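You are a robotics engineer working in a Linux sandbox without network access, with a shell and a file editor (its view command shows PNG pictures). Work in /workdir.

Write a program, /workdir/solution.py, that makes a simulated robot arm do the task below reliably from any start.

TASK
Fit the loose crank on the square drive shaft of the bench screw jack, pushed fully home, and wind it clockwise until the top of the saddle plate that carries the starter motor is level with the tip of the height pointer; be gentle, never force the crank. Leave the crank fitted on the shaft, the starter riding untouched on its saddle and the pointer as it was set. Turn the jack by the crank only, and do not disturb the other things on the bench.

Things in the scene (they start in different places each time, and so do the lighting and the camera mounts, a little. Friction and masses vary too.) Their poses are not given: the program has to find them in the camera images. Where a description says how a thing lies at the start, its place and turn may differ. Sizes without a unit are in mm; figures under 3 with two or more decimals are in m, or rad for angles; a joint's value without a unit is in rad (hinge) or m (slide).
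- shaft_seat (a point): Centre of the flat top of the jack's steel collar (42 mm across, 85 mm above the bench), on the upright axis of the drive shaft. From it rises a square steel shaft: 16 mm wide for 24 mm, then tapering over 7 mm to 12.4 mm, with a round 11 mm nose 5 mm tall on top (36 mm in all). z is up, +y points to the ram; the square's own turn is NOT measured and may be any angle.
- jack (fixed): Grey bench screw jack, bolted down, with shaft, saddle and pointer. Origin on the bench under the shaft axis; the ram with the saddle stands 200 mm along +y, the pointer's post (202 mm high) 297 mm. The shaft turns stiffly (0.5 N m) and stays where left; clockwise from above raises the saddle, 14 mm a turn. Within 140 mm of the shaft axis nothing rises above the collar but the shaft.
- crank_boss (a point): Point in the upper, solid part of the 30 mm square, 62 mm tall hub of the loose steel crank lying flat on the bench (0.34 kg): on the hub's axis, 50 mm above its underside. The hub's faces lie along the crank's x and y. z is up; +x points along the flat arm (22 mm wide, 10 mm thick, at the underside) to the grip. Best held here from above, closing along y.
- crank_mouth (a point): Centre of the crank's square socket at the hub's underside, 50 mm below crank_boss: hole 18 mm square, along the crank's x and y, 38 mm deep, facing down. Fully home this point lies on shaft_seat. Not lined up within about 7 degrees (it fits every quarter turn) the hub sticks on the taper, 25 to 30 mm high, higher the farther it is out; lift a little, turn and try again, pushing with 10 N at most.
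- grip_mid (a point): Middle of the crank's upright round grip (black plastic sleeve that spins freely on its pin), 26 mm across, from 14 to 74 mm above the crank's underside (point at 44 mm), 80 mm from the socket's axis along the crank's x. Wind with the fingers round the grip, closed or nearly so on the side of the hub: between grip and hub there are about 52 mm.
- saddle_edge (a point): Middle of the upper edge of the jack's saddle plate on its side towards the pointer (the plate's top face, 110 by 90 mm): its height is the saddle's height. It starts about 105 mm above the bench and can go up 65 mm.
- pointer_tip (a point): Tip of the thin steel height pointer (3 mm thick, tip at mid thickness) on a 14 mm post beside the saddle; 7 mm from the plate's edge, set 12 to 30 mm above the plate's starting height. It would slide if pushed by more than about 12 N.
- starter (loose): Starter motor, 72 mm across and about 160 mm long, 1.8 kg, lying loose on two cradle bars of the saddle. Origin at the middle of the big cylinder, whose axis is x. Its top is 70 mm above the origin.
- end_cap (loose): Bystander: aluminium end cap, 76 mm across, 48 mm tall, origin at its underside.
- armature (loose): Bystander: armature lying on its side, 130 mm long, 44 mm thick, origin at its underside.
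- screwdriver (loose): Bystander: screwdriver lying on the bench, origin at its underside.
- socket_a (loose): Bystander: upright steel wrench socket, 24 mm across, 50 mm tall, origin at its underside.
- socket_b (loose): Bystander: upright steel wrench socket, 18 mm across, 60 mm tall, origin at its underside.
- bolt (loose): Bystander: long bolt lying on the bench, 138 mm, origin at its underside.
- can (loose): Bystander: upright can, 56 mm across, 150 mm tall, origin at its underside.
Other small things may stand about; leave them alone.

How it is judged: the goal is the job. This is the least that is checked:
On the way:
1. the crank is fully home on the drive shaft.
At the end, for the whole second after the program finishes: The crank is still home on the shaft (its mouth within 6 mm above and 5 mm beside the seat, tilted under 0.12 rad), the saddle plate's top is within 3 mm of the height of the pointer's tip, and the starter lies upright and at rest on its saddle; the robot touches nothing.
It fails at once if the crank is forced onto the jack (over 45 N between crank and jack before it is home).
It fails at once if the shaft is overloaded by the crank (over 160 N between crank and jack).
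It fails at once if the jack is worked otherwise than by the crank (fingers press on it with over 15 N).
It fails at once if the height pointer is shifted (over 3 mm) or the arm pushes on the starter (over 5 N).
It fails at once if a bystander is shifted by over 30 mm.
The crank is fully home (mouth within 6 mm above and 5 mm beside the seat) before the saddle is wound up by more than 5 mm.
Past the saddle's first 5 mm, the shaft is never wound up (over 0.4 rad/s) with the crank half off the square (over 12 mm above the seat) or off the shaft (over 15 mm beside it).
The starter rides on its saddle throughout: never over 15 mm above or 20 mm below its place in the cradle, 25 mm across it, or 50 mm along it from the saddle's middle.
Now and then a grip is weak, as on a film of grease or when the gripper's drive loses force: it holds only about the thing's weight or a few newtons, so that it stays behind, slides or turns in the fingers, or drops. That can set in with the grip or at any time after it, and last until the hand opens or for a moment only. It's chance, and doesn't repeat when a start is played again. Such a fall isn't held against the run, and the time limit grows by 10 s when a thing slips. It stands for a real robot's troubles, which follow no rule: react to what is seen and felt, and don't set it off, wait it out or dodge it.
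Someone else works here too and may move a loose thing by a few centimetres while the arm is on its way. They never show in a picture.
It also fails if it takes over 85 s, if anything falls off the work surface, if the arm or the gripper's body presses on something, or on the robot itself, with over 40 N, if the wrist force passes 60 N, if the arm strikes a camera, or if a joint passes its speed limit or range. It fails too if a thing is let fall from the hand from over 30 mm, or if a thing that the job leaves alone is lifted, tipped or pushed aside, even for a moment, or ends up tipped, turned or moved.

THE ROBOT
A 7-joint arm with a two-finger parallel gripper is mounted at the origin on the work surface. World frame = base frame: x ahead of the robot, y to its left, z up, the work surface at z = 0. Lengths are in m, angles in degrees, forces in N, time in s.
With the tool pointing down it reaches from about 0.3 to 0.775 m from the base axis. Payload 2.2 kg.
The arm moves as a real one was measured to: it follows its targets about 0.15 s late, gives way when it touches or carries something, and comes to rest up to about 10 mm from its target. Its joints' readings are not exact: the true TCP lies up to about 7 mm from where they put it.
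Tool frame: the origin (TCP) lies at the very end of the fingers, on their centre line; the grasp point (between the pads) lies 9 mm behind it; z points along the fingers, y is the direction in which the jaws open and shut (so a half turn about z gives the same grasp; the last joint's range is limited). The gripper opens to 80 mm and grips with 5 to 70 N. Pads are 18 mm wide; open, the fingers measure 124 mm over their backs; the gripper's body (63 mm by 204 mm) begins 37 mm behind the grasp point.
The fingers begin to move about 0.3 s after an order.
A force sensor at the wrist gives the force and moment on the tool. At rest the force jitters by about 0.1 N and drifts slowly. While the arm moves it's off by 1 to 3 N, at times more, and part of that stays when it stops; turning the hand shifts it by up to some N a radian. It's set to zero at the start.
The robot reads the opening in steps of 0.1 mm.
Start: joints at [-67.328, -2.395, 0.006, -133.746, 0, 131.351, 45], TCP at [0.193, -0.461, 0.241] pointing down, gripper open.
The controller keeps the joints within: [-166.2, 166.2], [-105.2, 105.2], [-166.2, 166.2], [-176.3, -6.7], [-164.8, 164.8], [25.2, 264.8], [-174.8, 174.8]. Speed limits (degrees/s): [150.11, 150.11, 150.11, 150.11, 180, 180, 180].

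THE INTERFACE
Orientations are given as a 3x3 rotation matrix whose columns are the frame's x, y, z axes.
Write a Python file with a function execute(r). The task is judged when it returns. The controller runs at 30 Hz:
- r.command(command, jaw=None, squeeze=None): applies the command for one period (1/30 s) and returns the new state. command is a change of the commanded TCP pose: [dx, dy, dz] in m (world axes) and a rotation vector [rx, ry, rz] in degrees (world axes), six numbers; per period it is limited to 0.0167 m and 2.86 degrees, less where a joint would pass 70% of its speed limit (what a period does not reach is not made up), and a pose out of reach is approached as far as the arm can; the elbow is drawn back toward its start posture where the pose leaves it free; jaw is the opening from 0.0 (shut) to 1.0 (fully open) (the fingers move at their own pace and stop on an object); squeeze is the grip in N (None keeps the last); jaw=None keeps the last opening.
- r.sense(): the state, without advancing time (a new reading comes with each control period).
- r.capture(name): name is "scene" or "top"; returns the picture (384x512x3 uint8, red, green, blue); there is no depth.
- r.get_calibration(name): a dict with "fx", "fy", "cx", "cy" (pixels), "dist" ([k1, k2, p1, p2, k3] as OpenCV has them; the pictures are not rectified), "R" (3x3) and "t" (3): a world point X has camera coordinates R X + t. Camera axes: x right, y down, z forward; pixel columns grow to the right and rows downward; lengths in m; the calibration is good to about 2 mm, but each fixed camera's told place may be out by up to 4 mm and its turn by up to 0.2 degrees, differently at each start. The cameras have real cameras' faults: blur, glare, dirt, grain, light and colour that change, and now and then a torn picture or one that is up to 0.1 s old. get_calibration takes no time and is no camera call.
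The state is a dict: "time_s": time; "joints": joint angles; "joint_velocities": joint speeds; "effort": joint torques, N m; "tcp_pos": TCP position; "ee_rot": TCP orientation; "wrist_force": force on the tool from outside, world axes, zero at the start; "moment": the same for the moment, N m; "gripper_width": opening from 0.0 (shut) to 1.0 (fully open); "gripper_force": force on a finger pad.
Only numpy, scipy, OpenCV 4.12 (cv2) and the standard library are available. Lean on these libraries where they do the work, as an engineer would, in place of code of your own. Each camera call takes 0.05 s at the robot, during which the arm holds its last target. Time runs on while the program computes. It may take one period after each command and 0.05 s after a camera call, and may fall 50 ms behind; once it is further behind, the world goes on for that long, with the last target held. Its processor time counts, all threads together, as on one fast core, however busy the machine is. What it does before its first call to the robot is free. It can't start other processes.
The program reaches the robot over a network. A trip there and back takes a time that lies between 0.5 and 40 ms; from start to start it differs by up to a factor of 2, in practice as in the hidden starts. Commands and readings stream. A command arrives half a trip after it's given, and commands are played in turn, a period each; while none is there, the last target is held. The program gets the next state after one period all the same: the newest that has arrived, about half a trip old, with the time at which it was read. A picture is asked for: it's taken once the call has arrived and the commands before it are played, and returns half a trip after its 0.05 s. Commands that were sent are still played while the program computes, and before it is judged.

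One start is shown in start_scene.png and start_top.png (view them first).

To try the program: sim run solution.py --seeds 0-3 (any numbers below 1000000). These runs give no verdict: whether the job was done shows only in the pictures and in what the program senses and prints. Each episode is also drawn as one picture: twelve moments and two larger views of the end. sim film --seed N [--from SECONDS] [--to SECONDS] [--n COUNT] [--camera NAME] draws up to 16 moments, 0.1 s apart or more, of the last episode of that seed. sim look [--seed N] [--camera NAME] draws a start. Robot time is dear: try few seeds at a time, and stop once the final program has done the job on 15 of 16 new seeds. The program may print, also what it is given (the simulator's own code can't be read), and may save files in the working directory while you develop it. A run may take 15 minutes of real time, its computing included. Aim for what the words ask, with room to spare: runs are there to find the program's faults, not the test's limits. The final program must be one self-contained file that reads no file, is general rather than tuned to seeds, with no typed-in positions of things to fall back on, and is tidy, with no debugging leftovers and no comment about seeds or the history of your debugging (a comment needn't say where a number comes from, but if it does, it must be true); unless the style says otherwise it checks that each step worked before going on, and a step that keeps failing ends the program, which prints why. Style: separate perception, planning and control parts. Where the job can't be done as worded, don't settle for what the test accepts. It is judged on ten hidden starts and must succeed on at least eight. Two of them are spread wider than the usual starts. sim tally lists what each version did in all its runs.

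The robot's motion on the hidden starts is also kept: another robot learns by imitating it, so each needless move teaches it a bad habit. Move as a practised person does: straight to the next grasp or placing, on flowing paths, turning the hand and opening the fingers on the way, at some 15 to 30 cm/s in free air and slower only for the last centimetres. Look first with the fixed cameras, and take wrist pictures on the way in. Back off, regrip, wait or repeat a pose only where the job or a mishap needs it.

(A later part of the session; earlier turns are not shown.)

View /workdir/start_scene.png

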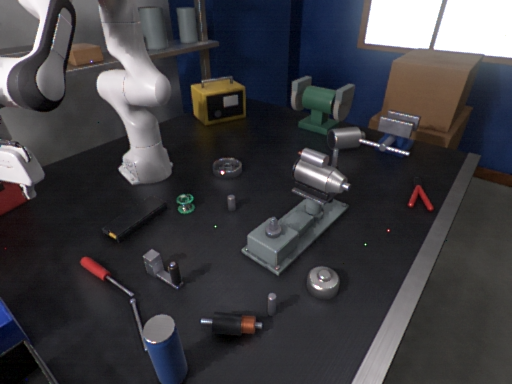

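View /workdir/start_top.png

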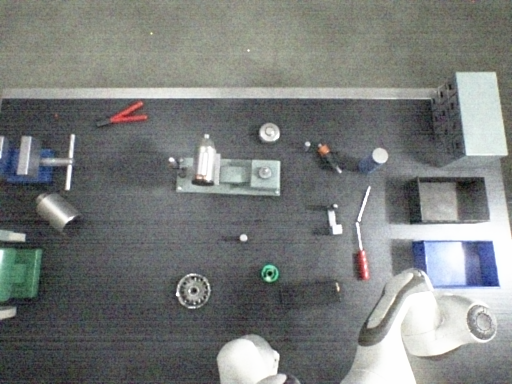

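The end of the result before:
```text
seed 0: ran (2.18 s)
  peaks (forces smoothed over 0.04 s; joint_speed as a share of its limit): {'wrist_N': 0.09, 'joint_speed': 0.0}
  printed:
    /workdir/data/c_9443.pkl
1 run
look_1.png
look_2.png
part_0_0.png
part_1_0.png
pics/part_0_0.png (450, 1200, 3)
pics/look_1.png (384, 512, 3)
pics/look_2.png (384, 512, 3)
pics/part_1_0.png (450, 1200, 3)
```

```bash
cd /workdir; mkdir -p dev; cat > dev/common.py <<'E'
import pickle,cv2,numpy as np
class Cam:
    def __init__(s,c):
        s.K=np.array([[c['fx'],0,c['cx']],[0,c['fy'],c['cy']],[0,0,1.]]);s.d=np.array(c['dist']);s.R=np.array(c['R']);s.t=np.array(c['t']);s.C=-s.R.T@s.t
    def proj(s,X):
        P=np.asarray(X)@s.R.T+s.t;x=P[...,0]/P[...,2];y=P[...,1]/P[...,2];r=x*x+y*y;k1,k2,p1,p2,k3=s.d
        g=1+r*(k1+r*(k2+r*k3))
        return np.stack([s.K[0,0]*(x*g+2*p1*x*y+p2*(r+2*x*x))+s.K[0,2],s.K[1,1]*(y*g+p1*(r+2*y*y)+2*p2*x*y)+s.K[1,2]],-1)
    def ray(s,uv):
        p=cv2.undistortPoints(np.array(uv,float).reshape(-1,1,2),s.K,s.d).reshape(-1,2);return np.c_[p,np.ones(len(p))]@s.R
    def onz(s,uv,z):
        d=s.ray(uv);return s.C+d*((z-s.C[2])/d[:,2])[:,None]
def load(s):
    d=pickle.load(open(f'/workdir/data/s{s}.pkl','rb'))
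    return {n:Cam(d['cal'][n]) for n in d['cal']},{n:np.mean(d[n],0).astype(np.float32) for n in d['cal']},d
def zoom(im,c,w,h,z,interp=cv2.INTER_CUBIC,norm=True):
    x0=int(c[0])-w//2;y0=int(c[1])-h//2
    m=im[y0:y0+h,x0:x0+w].astype(np.float32)
    if norm:m=np.clip((m-m.min())/(np.percentile(m,99)-m.min()),0,1)**.75*255
    t=np.ascontiguousarray(np.clip(cv2.resize(m,None,fx=z,fy=z,interpolation=interp),0,255).astype(np.uint8)[...,::-1])
    return t,lambda uv:(np.asarray(uv)-[x0,y0]+.5)*z-.5
def tile(T,cols,out):
    T=list(T)
    while len(T)%cols:T.append(T[0]*0)
    cv2.imwrite(out,np.vstack([np.hstack(T[i:i+cols]) for i in range(0,len(T),cols)]))
E
cd dev; python3 - <<'E'
from common import *
c,im,d=load(7)
a,_=zoom(im['scene'],(300,180),130,130,7);b,_=zoom(im['top'],(225,175),130,130,7)
c1,im1,_=load(1)
e,_=zoom(im1['scene'],(240,260),65,65,14);f,_=zoom(im1['top'],(300,175),65,65,14)
tile([a,b,e,f],2,'/tmp/a.png')
T=[zoom(d['top'][i],(178,152),40,40,12,cv2.INTER_NEAREST)[0] for i in range(4)]+[zoom(d['scene'][i],(273,200),40,40,12,cv2.INTER_NEAREST)[0] for i in range(4)]
tile(T,4,'/tmp/b.png')
for s in (0,3,7):
  c,im,d=load(s)
  for n in im:
    g=[cv2.cvtColor(x,cv2.COLOR_RGB2GRAY).astype(np.float32) for x in d[n]]
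    print(n,[np.round(cv2.findTransformECC(g[0],x,np.eye(2,3,dtype=np.float32),cv2.MOTION_TRANSLATION)[1][:,2],2).tolist() for x in g[1:]],[int(x.mean()) for x in g])
E
```

View /tmp/a.png

View /tmp/b.png

```text
scene [[-0.0, -0.05000000074505806], [-0.05000000074505806, 0.03999999910593033], [-0.019999999552965164, 0.10999999940395355], [-0.029999999329447746, 0.10999999940395355], [-0.009999999776482582, 0.019999999552965164]] [115, 116, 118, 132, 111, 111]
top [[0.0, 0.0], [0.0, -0.0], [0.0, 0.0], [-0.0, -0.009999999776482582], [0.0, -0.0]] [110, 110, 110, 110, 116, 110]
scene [[0.009999999776482582, 0.009999999776482582], [-0.0, 0.029999999329447746], [0.009999999776482582, 0.009999999776482582], [0.019999999552965164, 0.009999999776482582], [0.0, 0.029999999329447746]] [108, 115, 103, 112, 116, 113]
top [[0.0, -0.0], [0.009999999776482582, -0.009999999776482582], [0.0, 0.0], [-0.0, -0.0], [0.0, -0.0]] [111, 108, 104, 110, 114, 109]
scene [[-0.019999999552965164, -0.019999999552965164], [-0.009999999776482582, -0.009999999776482582], [-0.019999999552965164, -0.009999999776482582], [-0.009999999776482582, -0.009999999776482582], [-0.019999999552965164, -0.009999999776482582]] [149, 126, 133, 120, 136, 121]
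top [[-0.0, 0.019999999552965164], [-0.0, 0.0], [-0.0, 0.009999999776482582], [0.0, 0.009999999776482582], [-0.0, 0.009999999776482582]] [110, 110, 110, 111, 111, 110]
```

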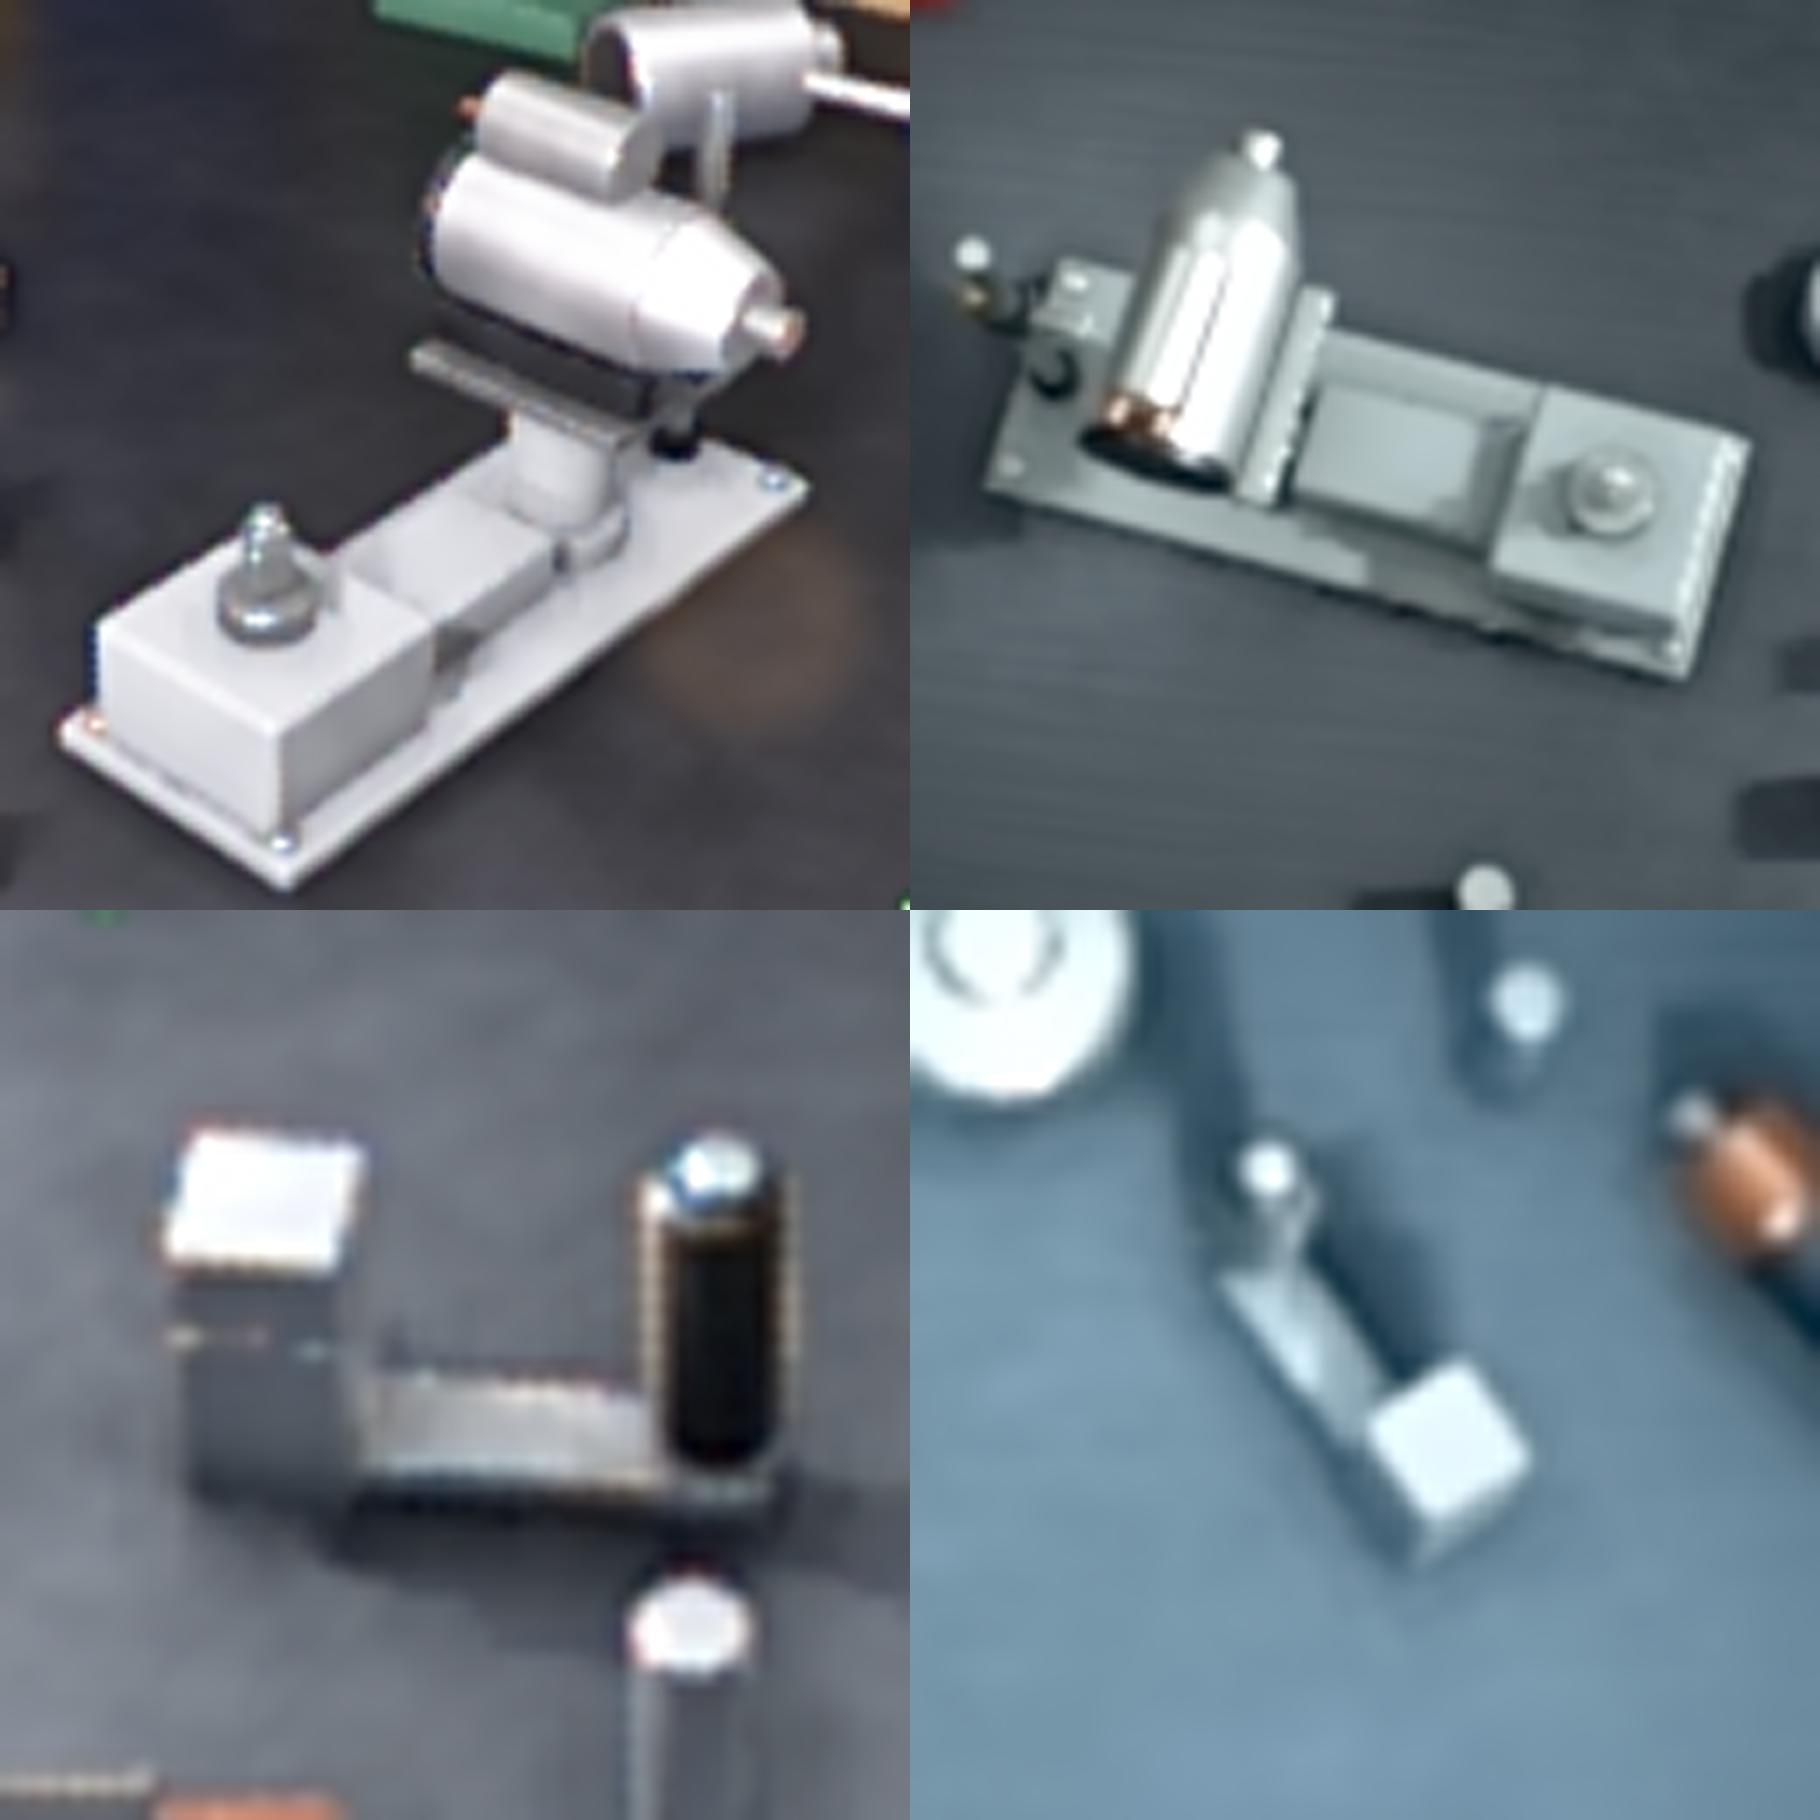

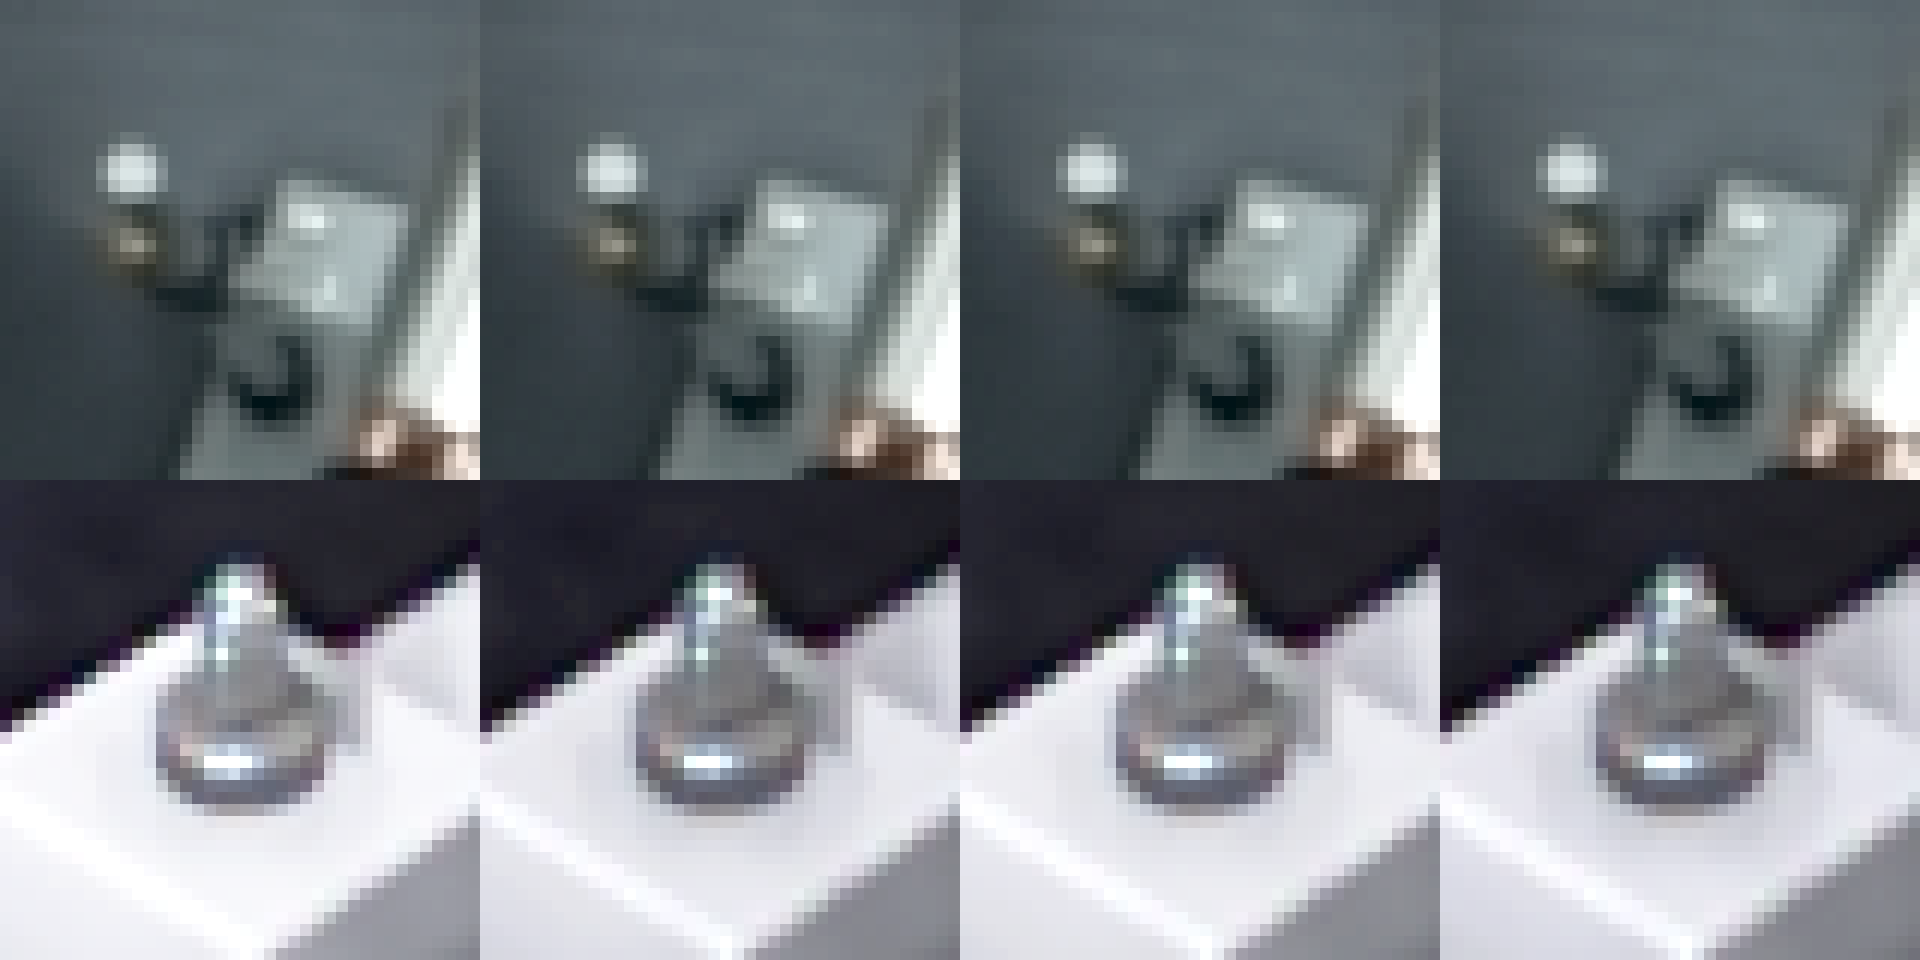

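```bash
cd /workdir/dev; python3 - <<'E'
from common import *
np.set_printoptions(precision=1,suppress=True)
c,im,d=load(7)
S=lambda x,y:((x+.5)/7-.5+235,(y+.5)/7-.5+115)
T=lambda x,y:((x-910+.5)/7-.5+160,(y+.5)/7-.5+110)
def tri(a,b):
    A=0;B=0
    for k,u in((c['scene'],S(*a)),(c['top'],T(*b))):
        r=k.ray(u)[0];r/=np.linalg.norm(r);M=np.eye(3)-np.outer(r,r);A=A+M;B=B+M@k.C
    return np.linalg.solve(A,B)
o=tri((266,513),(1614,482));p=tri((720,95),(972,252));print(o*1e3,p*1e3,np.linalg.norm((p-o)[:2]))
y=(p-o)*[1,1,0];y/=np.linalg.norm(y);R=np.array([np.cross(y,[0,0,1]),y,[0,0,1]]);o[2]=0
L=lambda P:R@(P-o)*1e3
for n,a,b in[('box+x-y',(275,732),(1727,432)),('box-x-y',(100,622),(1675,615)),('box+x+y',(437,620),(1545,385)),('base+x+y',(810,483),(1062,256)),('base-x-y',(58,727),(1688,678)),('base+x-y',(285,880),(1752,441)),('plate-x-y',(410,350),(1276,503)),('plate+x-y',(620,440),(1335,292)),('tunnel+x+y',(553,535),(1325,385)),('pinion',(790,330),(1265,135)),('bolt',(772,478),(1077,282))]:print(n,L(tri(a,b)))
print(L(c['top'].onz(T(985,488),.012)[0]))
print('tunnel',L(c['top'].onz(T(1297,485),.045)[0]),L(c['scene'].onz(S(440,615),.045)[0]))
print('knob',L(c['top'].onz(T(972,295),.128)[0]))
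E
```

```text
[583.    3.2 120.4] [634.6 296.6 200.5] 0.29789413969079315
box+x-y [ 51.8 -45.8  68. ]
box-x-y [-44.4 -46.   69.8]
box+x+y [50.8 48.3 68.8]
base+x+y [ 64.4 317.3  12.3]
base-x-y [-61.  -59.3  12.7]
base+x-y [ 68.2 -58.1  10.6]
plate-x-y [-52.2 150.4 109.9]
plate+x-y [ 56.9 155.8 107.4]
tunnel+x+y [ 27.4 157.8  44. ]
pinion [104.1 199.2 161. ]
bolt [ 51.6 303.7  16. ]
[-67.4 313.5  12. ]
tunnel [-28.2 153.7  45. ] [30.9 78.7 45. ]
knob [ -0.9 315.1 128. ]
```

```bash
cd /workdir/dev; cat > geo.py <<'E'
from common import *
import time
from scipy.optimize import least_squares
def rotz(a):
    c,s=np.cos(a),np.sin(a);return np.array([[c,-s,0],[s,c,0],[0,0,1.]])
class Solid:
    def __init__(s,a,b):
        a=np.array(a,float);b=np.array(b,float);n=len(a);s.a=a;s.b=b
        an=np.roll(a,-1,0);bn=np.roll(b,-1,0)
        ax=b.mean(0)-a.mean(0)
        N=np.vstack([np.cross(an-a,b-a),-ax,ax]);N/=np.linalg.norm(N,axis=1)[:,None]
        P=np.vstack([a,a[0],b[0]]);mid=(a.mean(0)+b.mean(0))/2
        N*=np.sign(((P-mid)*N).sum(1))[:,None]
        s.N=N;s.d=(N*P).sum(1);i=np.arange(n)
        s.e0=np.vstack([a,b,a]);s.e1=np.vstack([an,bn,b])
        s.f=np.vstack([np.c_[i,i*0+n],np.c_[i,i*0+n+1],np.c_[i,(i-1)%n]])
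        s.sharp=np.r_[np.ones(2*n,bool),np.full(n,n<=4)];s.n=n
    def hit(s,o,D):
        den=D@s.N.T;num=s.d-s.N@o
        t=num/np.where(np.abs(den)<1e-12,1e-12,den)
        tin=np.where(den<0,t,-np.inf);k=tin.argmax(1);t0=tin.max(1);t1=np.where(den<0,np.inf,t).min(1)
        return np.where(t0<t1,t0,np.inf),k
    def edges(s,o,step):
        front=(s.N@o>s.d)[s.f];sil=front[:,0]^front[:,1];keep=sil|(front[:,0]&s.sharp)
        P=[];T=[];I=[]
        for j in np.flatnonzero(keep):
            v=s.e1[j]-s.e0[j];L=np.linalg.norm(v);m=max(1,int(L/step))
            for u in (np.arange(m)+.5)/m:P.append(s.e0[j]+u*v);T.append(v/L);I.append((j,u))
        return np.array(P),np.array(T),I
def box(x0,x1,y0,y1,z0,z1):
    r=np.array([[x0,y0],[x1,y0],[x1,y1],[x0,y1]]);return Solid(np.c_[r,[z0]*4]/1e3,np.c_[r,[z1]*4]/1e3)
def cyl(x,y,r,z0,z1,r1=None,n=16,axis=2):
    a=np.arange(n)*2*np.pi/n;r1=r if r1 is None else r1
    f=lambda r,z:np.roll(np.c_[x+r*np.cos(a),y+r*np.sin(a),[z]*n],axis-2,1)/1e3
    return Solid(f(r,z0),f(r1,z1))
G0=dict(bx=65,by0=-60,by1=315,bz=12,gx=48,gy=47,gz=70,tx=28,ty=158,tz=44,pt=8,rr=24,fr=12,fz=30,sz=50,sx=45,cy=28,cz=14)
def jack(g,h=105,sx=0):
    g=type('G',(),g)
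    return [box(-g.bx,g.bx,g.by0,g.by1,0,g.bz),box(-g.gx,g.gx,-g.gy,g.gy,g.bz,g.gz),box(-g.tx,g.tx,g.gy,g.ty,g.bz,g.tz),cyl(0,0,21,g.gz,85),
      box(-55,55,155,245,h-g.pt,h),cyl(0,297,7,g.fz,202),cyl(0,297,g.fr,g.bz,g.fz),cyl(0,0,5.5,116,121,n=8)],[cyl(0,0,10,85,116),cyl(0,200,g.rr,g.bz,h-g.pt),
      cyl(200,h+g.sz,37,-60,50,axis=0),cyl(200,h+g.sz,37,50,90,18,axis=0),cyl(200,h+g.sz+52,19,-35,40,axis=0),box(-50,50,168,232,h,h+25),box(-14,14,255,322,112,142)]
def samples(model,cam,pose,step=.005):
    R=rotz(pose[3]);o=R.T@(cam.C-pose[:3]);vis,occ=model
    P=[];T=[];I=[]
    for k,s in enumerate(vis):
        p,t,i=s.edges(o,step);P.append(p);T.append(t);I+=[(k,)+x for x in i]
    P=np.vstack(P);T=np.vstack(T);ok=np.ones(len(P),bool)
    for s in vis+occ:ok&=s.hit(o,P-o)[0]>.998
    return P[ok],T[ok],[x for x,k in zip(I,ok) if k]
def place(P,pose):return P@rotz(pose[3]).T+pose[:3]
def grey(im):return im@np.float32([.3,.59,.11])
def samp(g,uv):
    uv=uv.astype(np.float32);return cv2.remap(g,uv[...,0],uv[...,1],cv2.INTER_CUBIC,borderMode=cv2.BORDER_REPLICATE)
def measure(g,cam,P,T,pose,rng):
    uv=cam.proj(place(P,pose));t=cam.proj(place(P+T*1e-3,pose))-uv;n=np.c_[-t[:,1],t[:,0]];n/=np.linalg.norm(n,axis=1)[:,None]
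    o=np.arange(-rng,rng+.01,.125);q=uv[:,None]+o[None,:,None]*n[:,None]
    d=np.abs(samp(g,q+.6*n[:,None])-samp(g,q-.6*n[:,None]))
    pk=np.zeros_like(d);pk[:,1:-1]=np.where((d[:,1:-1]>=d[:,2:])&(d[:,1:-1]>d[:,:-2]),d[:,1:-1],0)
    k=(pk*np.exp(-.5*(o/(rng*.6))**2)).argmax(1);m=pk[np.arange(len(k)),k]
    return uv+o[k,None]*n,n,m**2/(m**2+10**2)
def fit(g,cam,model,pose):
    pose=np.array(pose,float)
    for rng in(3,2,1.5,1.25,1.25):
        P,T,_=samples(model,cam,pose);q,n,w=measure(g,cam,P,T,pose,rng)
        f=lambda p:w*((cam.proj(place(P,np.r_[p[:2],pose[2],p[2]]))-q)*n).sum(1)
        pose[[0,1,3]]=least_squares(f,pose[[0,1,3]],loss='cauchy',f_scale=.2*rng,x_scale=[1e-3,1e-3,1e-2]).x
    return pose
def coarse(cams,gs,faces,xr,yr,yaws,res):
    pad=int(max(np.abs(f[0]).max() for f in faces)*1.42/res)+2
    xs=np.arange(xr[0]-pad*res,xr[1]+pad*res,res);ys=np.arange(yr[0]-pad*res,yr[1]+pad*res,res);X,Y=np.meshgrid(xs,ys,indexing='ij')
    nx=len(xs)-2*pad;ny=len(ys)-2*pad;S=np.zeros((len(yaws),nx,ny),np.float32)
    for P,N,z in faces:
        F=0
        for c,g in zip(cams,gs):
            I=cv2.GaussianBlur(samp(g,c.proj(np.dstack([X,Y,X*0+z]))),(0,0),1);G=np.array(np.gradient(I));F=F+G/np.sqrt((G**2).sum(0)+16)
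        for k,a in enumerate(yaws):
            R=rotz(a)[:2,:2]
            for (i,j),n in zip(np.rint(P@R.T/res).astype(int)+pad,(N@R.T).astype(np.float32)):S[k]+=F[0,i:i+nx,j:j+ny]*n[0]+F[1,i:i+nx,j:j+ny]*n[1]
    k,i,j=np.unravel_index(S.argmax(),S.shape)
    return np.array([xs[i+pad],ys[j+pad],0,yaws[k]]),S
def rect(x0,x1,y0,y1,z,step):
    c=np.array([[x0,y0],[x1,y0],[x1,y1],[x0,y1]],float);P=[];N=[]
    for a,b in zip(c,np.roll(c,-1,0)):
        L=np.linalg.norm(b-a);m=int(L/step);t=(b-a)/L
        for u in(np.arange(m)+.5)/m:P.append(a+u*(b-a));N.append([-t[1],t[0]])
    return np.array(P)/1e3,np.array(N),z/1e3
def draw(im,cam,model,pose,c,w,h,z):
    t,f=zoom(im,c,w,h,z);P,_,_=samples(model,cam,pose)
    for p in f(cam.proj(place(P,pose))):cv2.circle(t,(int(p[0]*8),int(p[1]*8)),8,(0,0,255),-1,cv2.LINE_AA,3)
    return t
E
cat > fitj.py <<'E'
from geo import *
import glob,re
np.set_printoptions(precision=4,suppress=True)
out={};T=[]
for s in sorted(int(re.findall(r's(\d+)\.',f)[0]) for f in glob.glob('../data/s*.pkl')):
    c,im,_=load(s);g={n:grey(im[n]) for n in im}
    p,S=coarse([c['top'],c['scene']],[g['top'],g['scene']],[rect(-65,65,-60,315,10,15),rect(-48,48,-47,47,70,12)],(.35,.75),(-.3,.4),np.radians(np.arange(-60,60,3)),.005)
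    out[s]={n:fit(g[n],c[n],jack(G0),p) for n in g};print(s,p,out[s])
    for n in g:T.append(draw(im[n],c[n],jack(G0),out[s][n],c[n].proj(place(np.array([0,.13,.08]),p)),150,120,3))
pickle.dump(out,open('poses.pkl','wb'));tile(T[:16],4,'/tmp/a.png')
E
python3 fitj.py
```

View /tmp/a.png

```text
0 [ 0.5    -0.06    0.     -0.3142] {'scene': array([ 0.4968, -0.0587,  0.    , -0.2903]), 'top': array([ 0.5027, -0.0596,  0.    , -0.2949])}
1 [0.475  0.19   0.     0.2618] {'scene': array([0.4786, 0.1833, 0.    , 0.2683]), 'top': array([0.4733, 0.1955, 0.    , 0.2689])}
2 [ 0.61    0.02    0.     -0.2618] {'scene': array([ 0.6074,  0.0233,  0.    , -0.2429]), 'top': array([ 0.6127,  0.0237,  0.    , -0.2453])}
3 [ 0.56   -0.015   0.      0.0524] {'scene': array([ 0.559 , -0.0122,  0.    ,  0.0551]), 'top': array([ 0.557 , -0.0078,  0.    ,  0.0466])}
4 [ 0.565   0.025   0.     -0.2618] {'scene': array([ 0.5684,  0.0264,  0.    , -0.2435]), 'top': array([ 0.5662,  0.0234,  0.    , -0.2562])}
5 [ 0.52    0.155   0.     -0.1047] {'scene': array([ 0.5193,  0.1526,  0.    , -0.1251]), 'top': array([ 0.517 ,  0.1583,  0.    , -0.1333])}
6 [ 0.47   -0.01    0.     -0.0524] {'scene': array([ 0.4755, -0.0108,  0.    , -0.0679]), 'top': array([ 0.4692, -0.0064,  0.    , -0.0728])}
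7 [ 0.585   0.      0.     -0.1571] {'scene': array([ 0.5876, -0.0004,  0.    , -0.1637]), 'top': array([ 0.5849,  0.0021,  0.    , -0.162 ])}
8 [0.535  0.13   0.     0.1571] {'scene': array([0.5432, 0.1302, 0.    , 0.1673]), 'top': array([0.536 , 0.1334, 0.    , 0.1689])}
9 [0.65   0.09   0.     0.1571] {'scene': array([0.6488, 0.0873, 0.    , 0.1662]), 'top': array([0.6551, 0.0912, 0.    , 0.1607])}
10 [ 0.56    0.04    0.     -0.2094] {'scene': array([ 0.5612,  0.0437,  0.    , -0.2068]), 'top': array([ 0.5586,  0.044 ,  0.    , -0.2145])}
11 [ 0.53    0.02    0.     -0.2618] {'scene': array([ 0.5324,  0.018 ,  0.    , -0.281 ]), 'top': array([ 0.5297,  0.0239,  0.    , -0.2827])}
```

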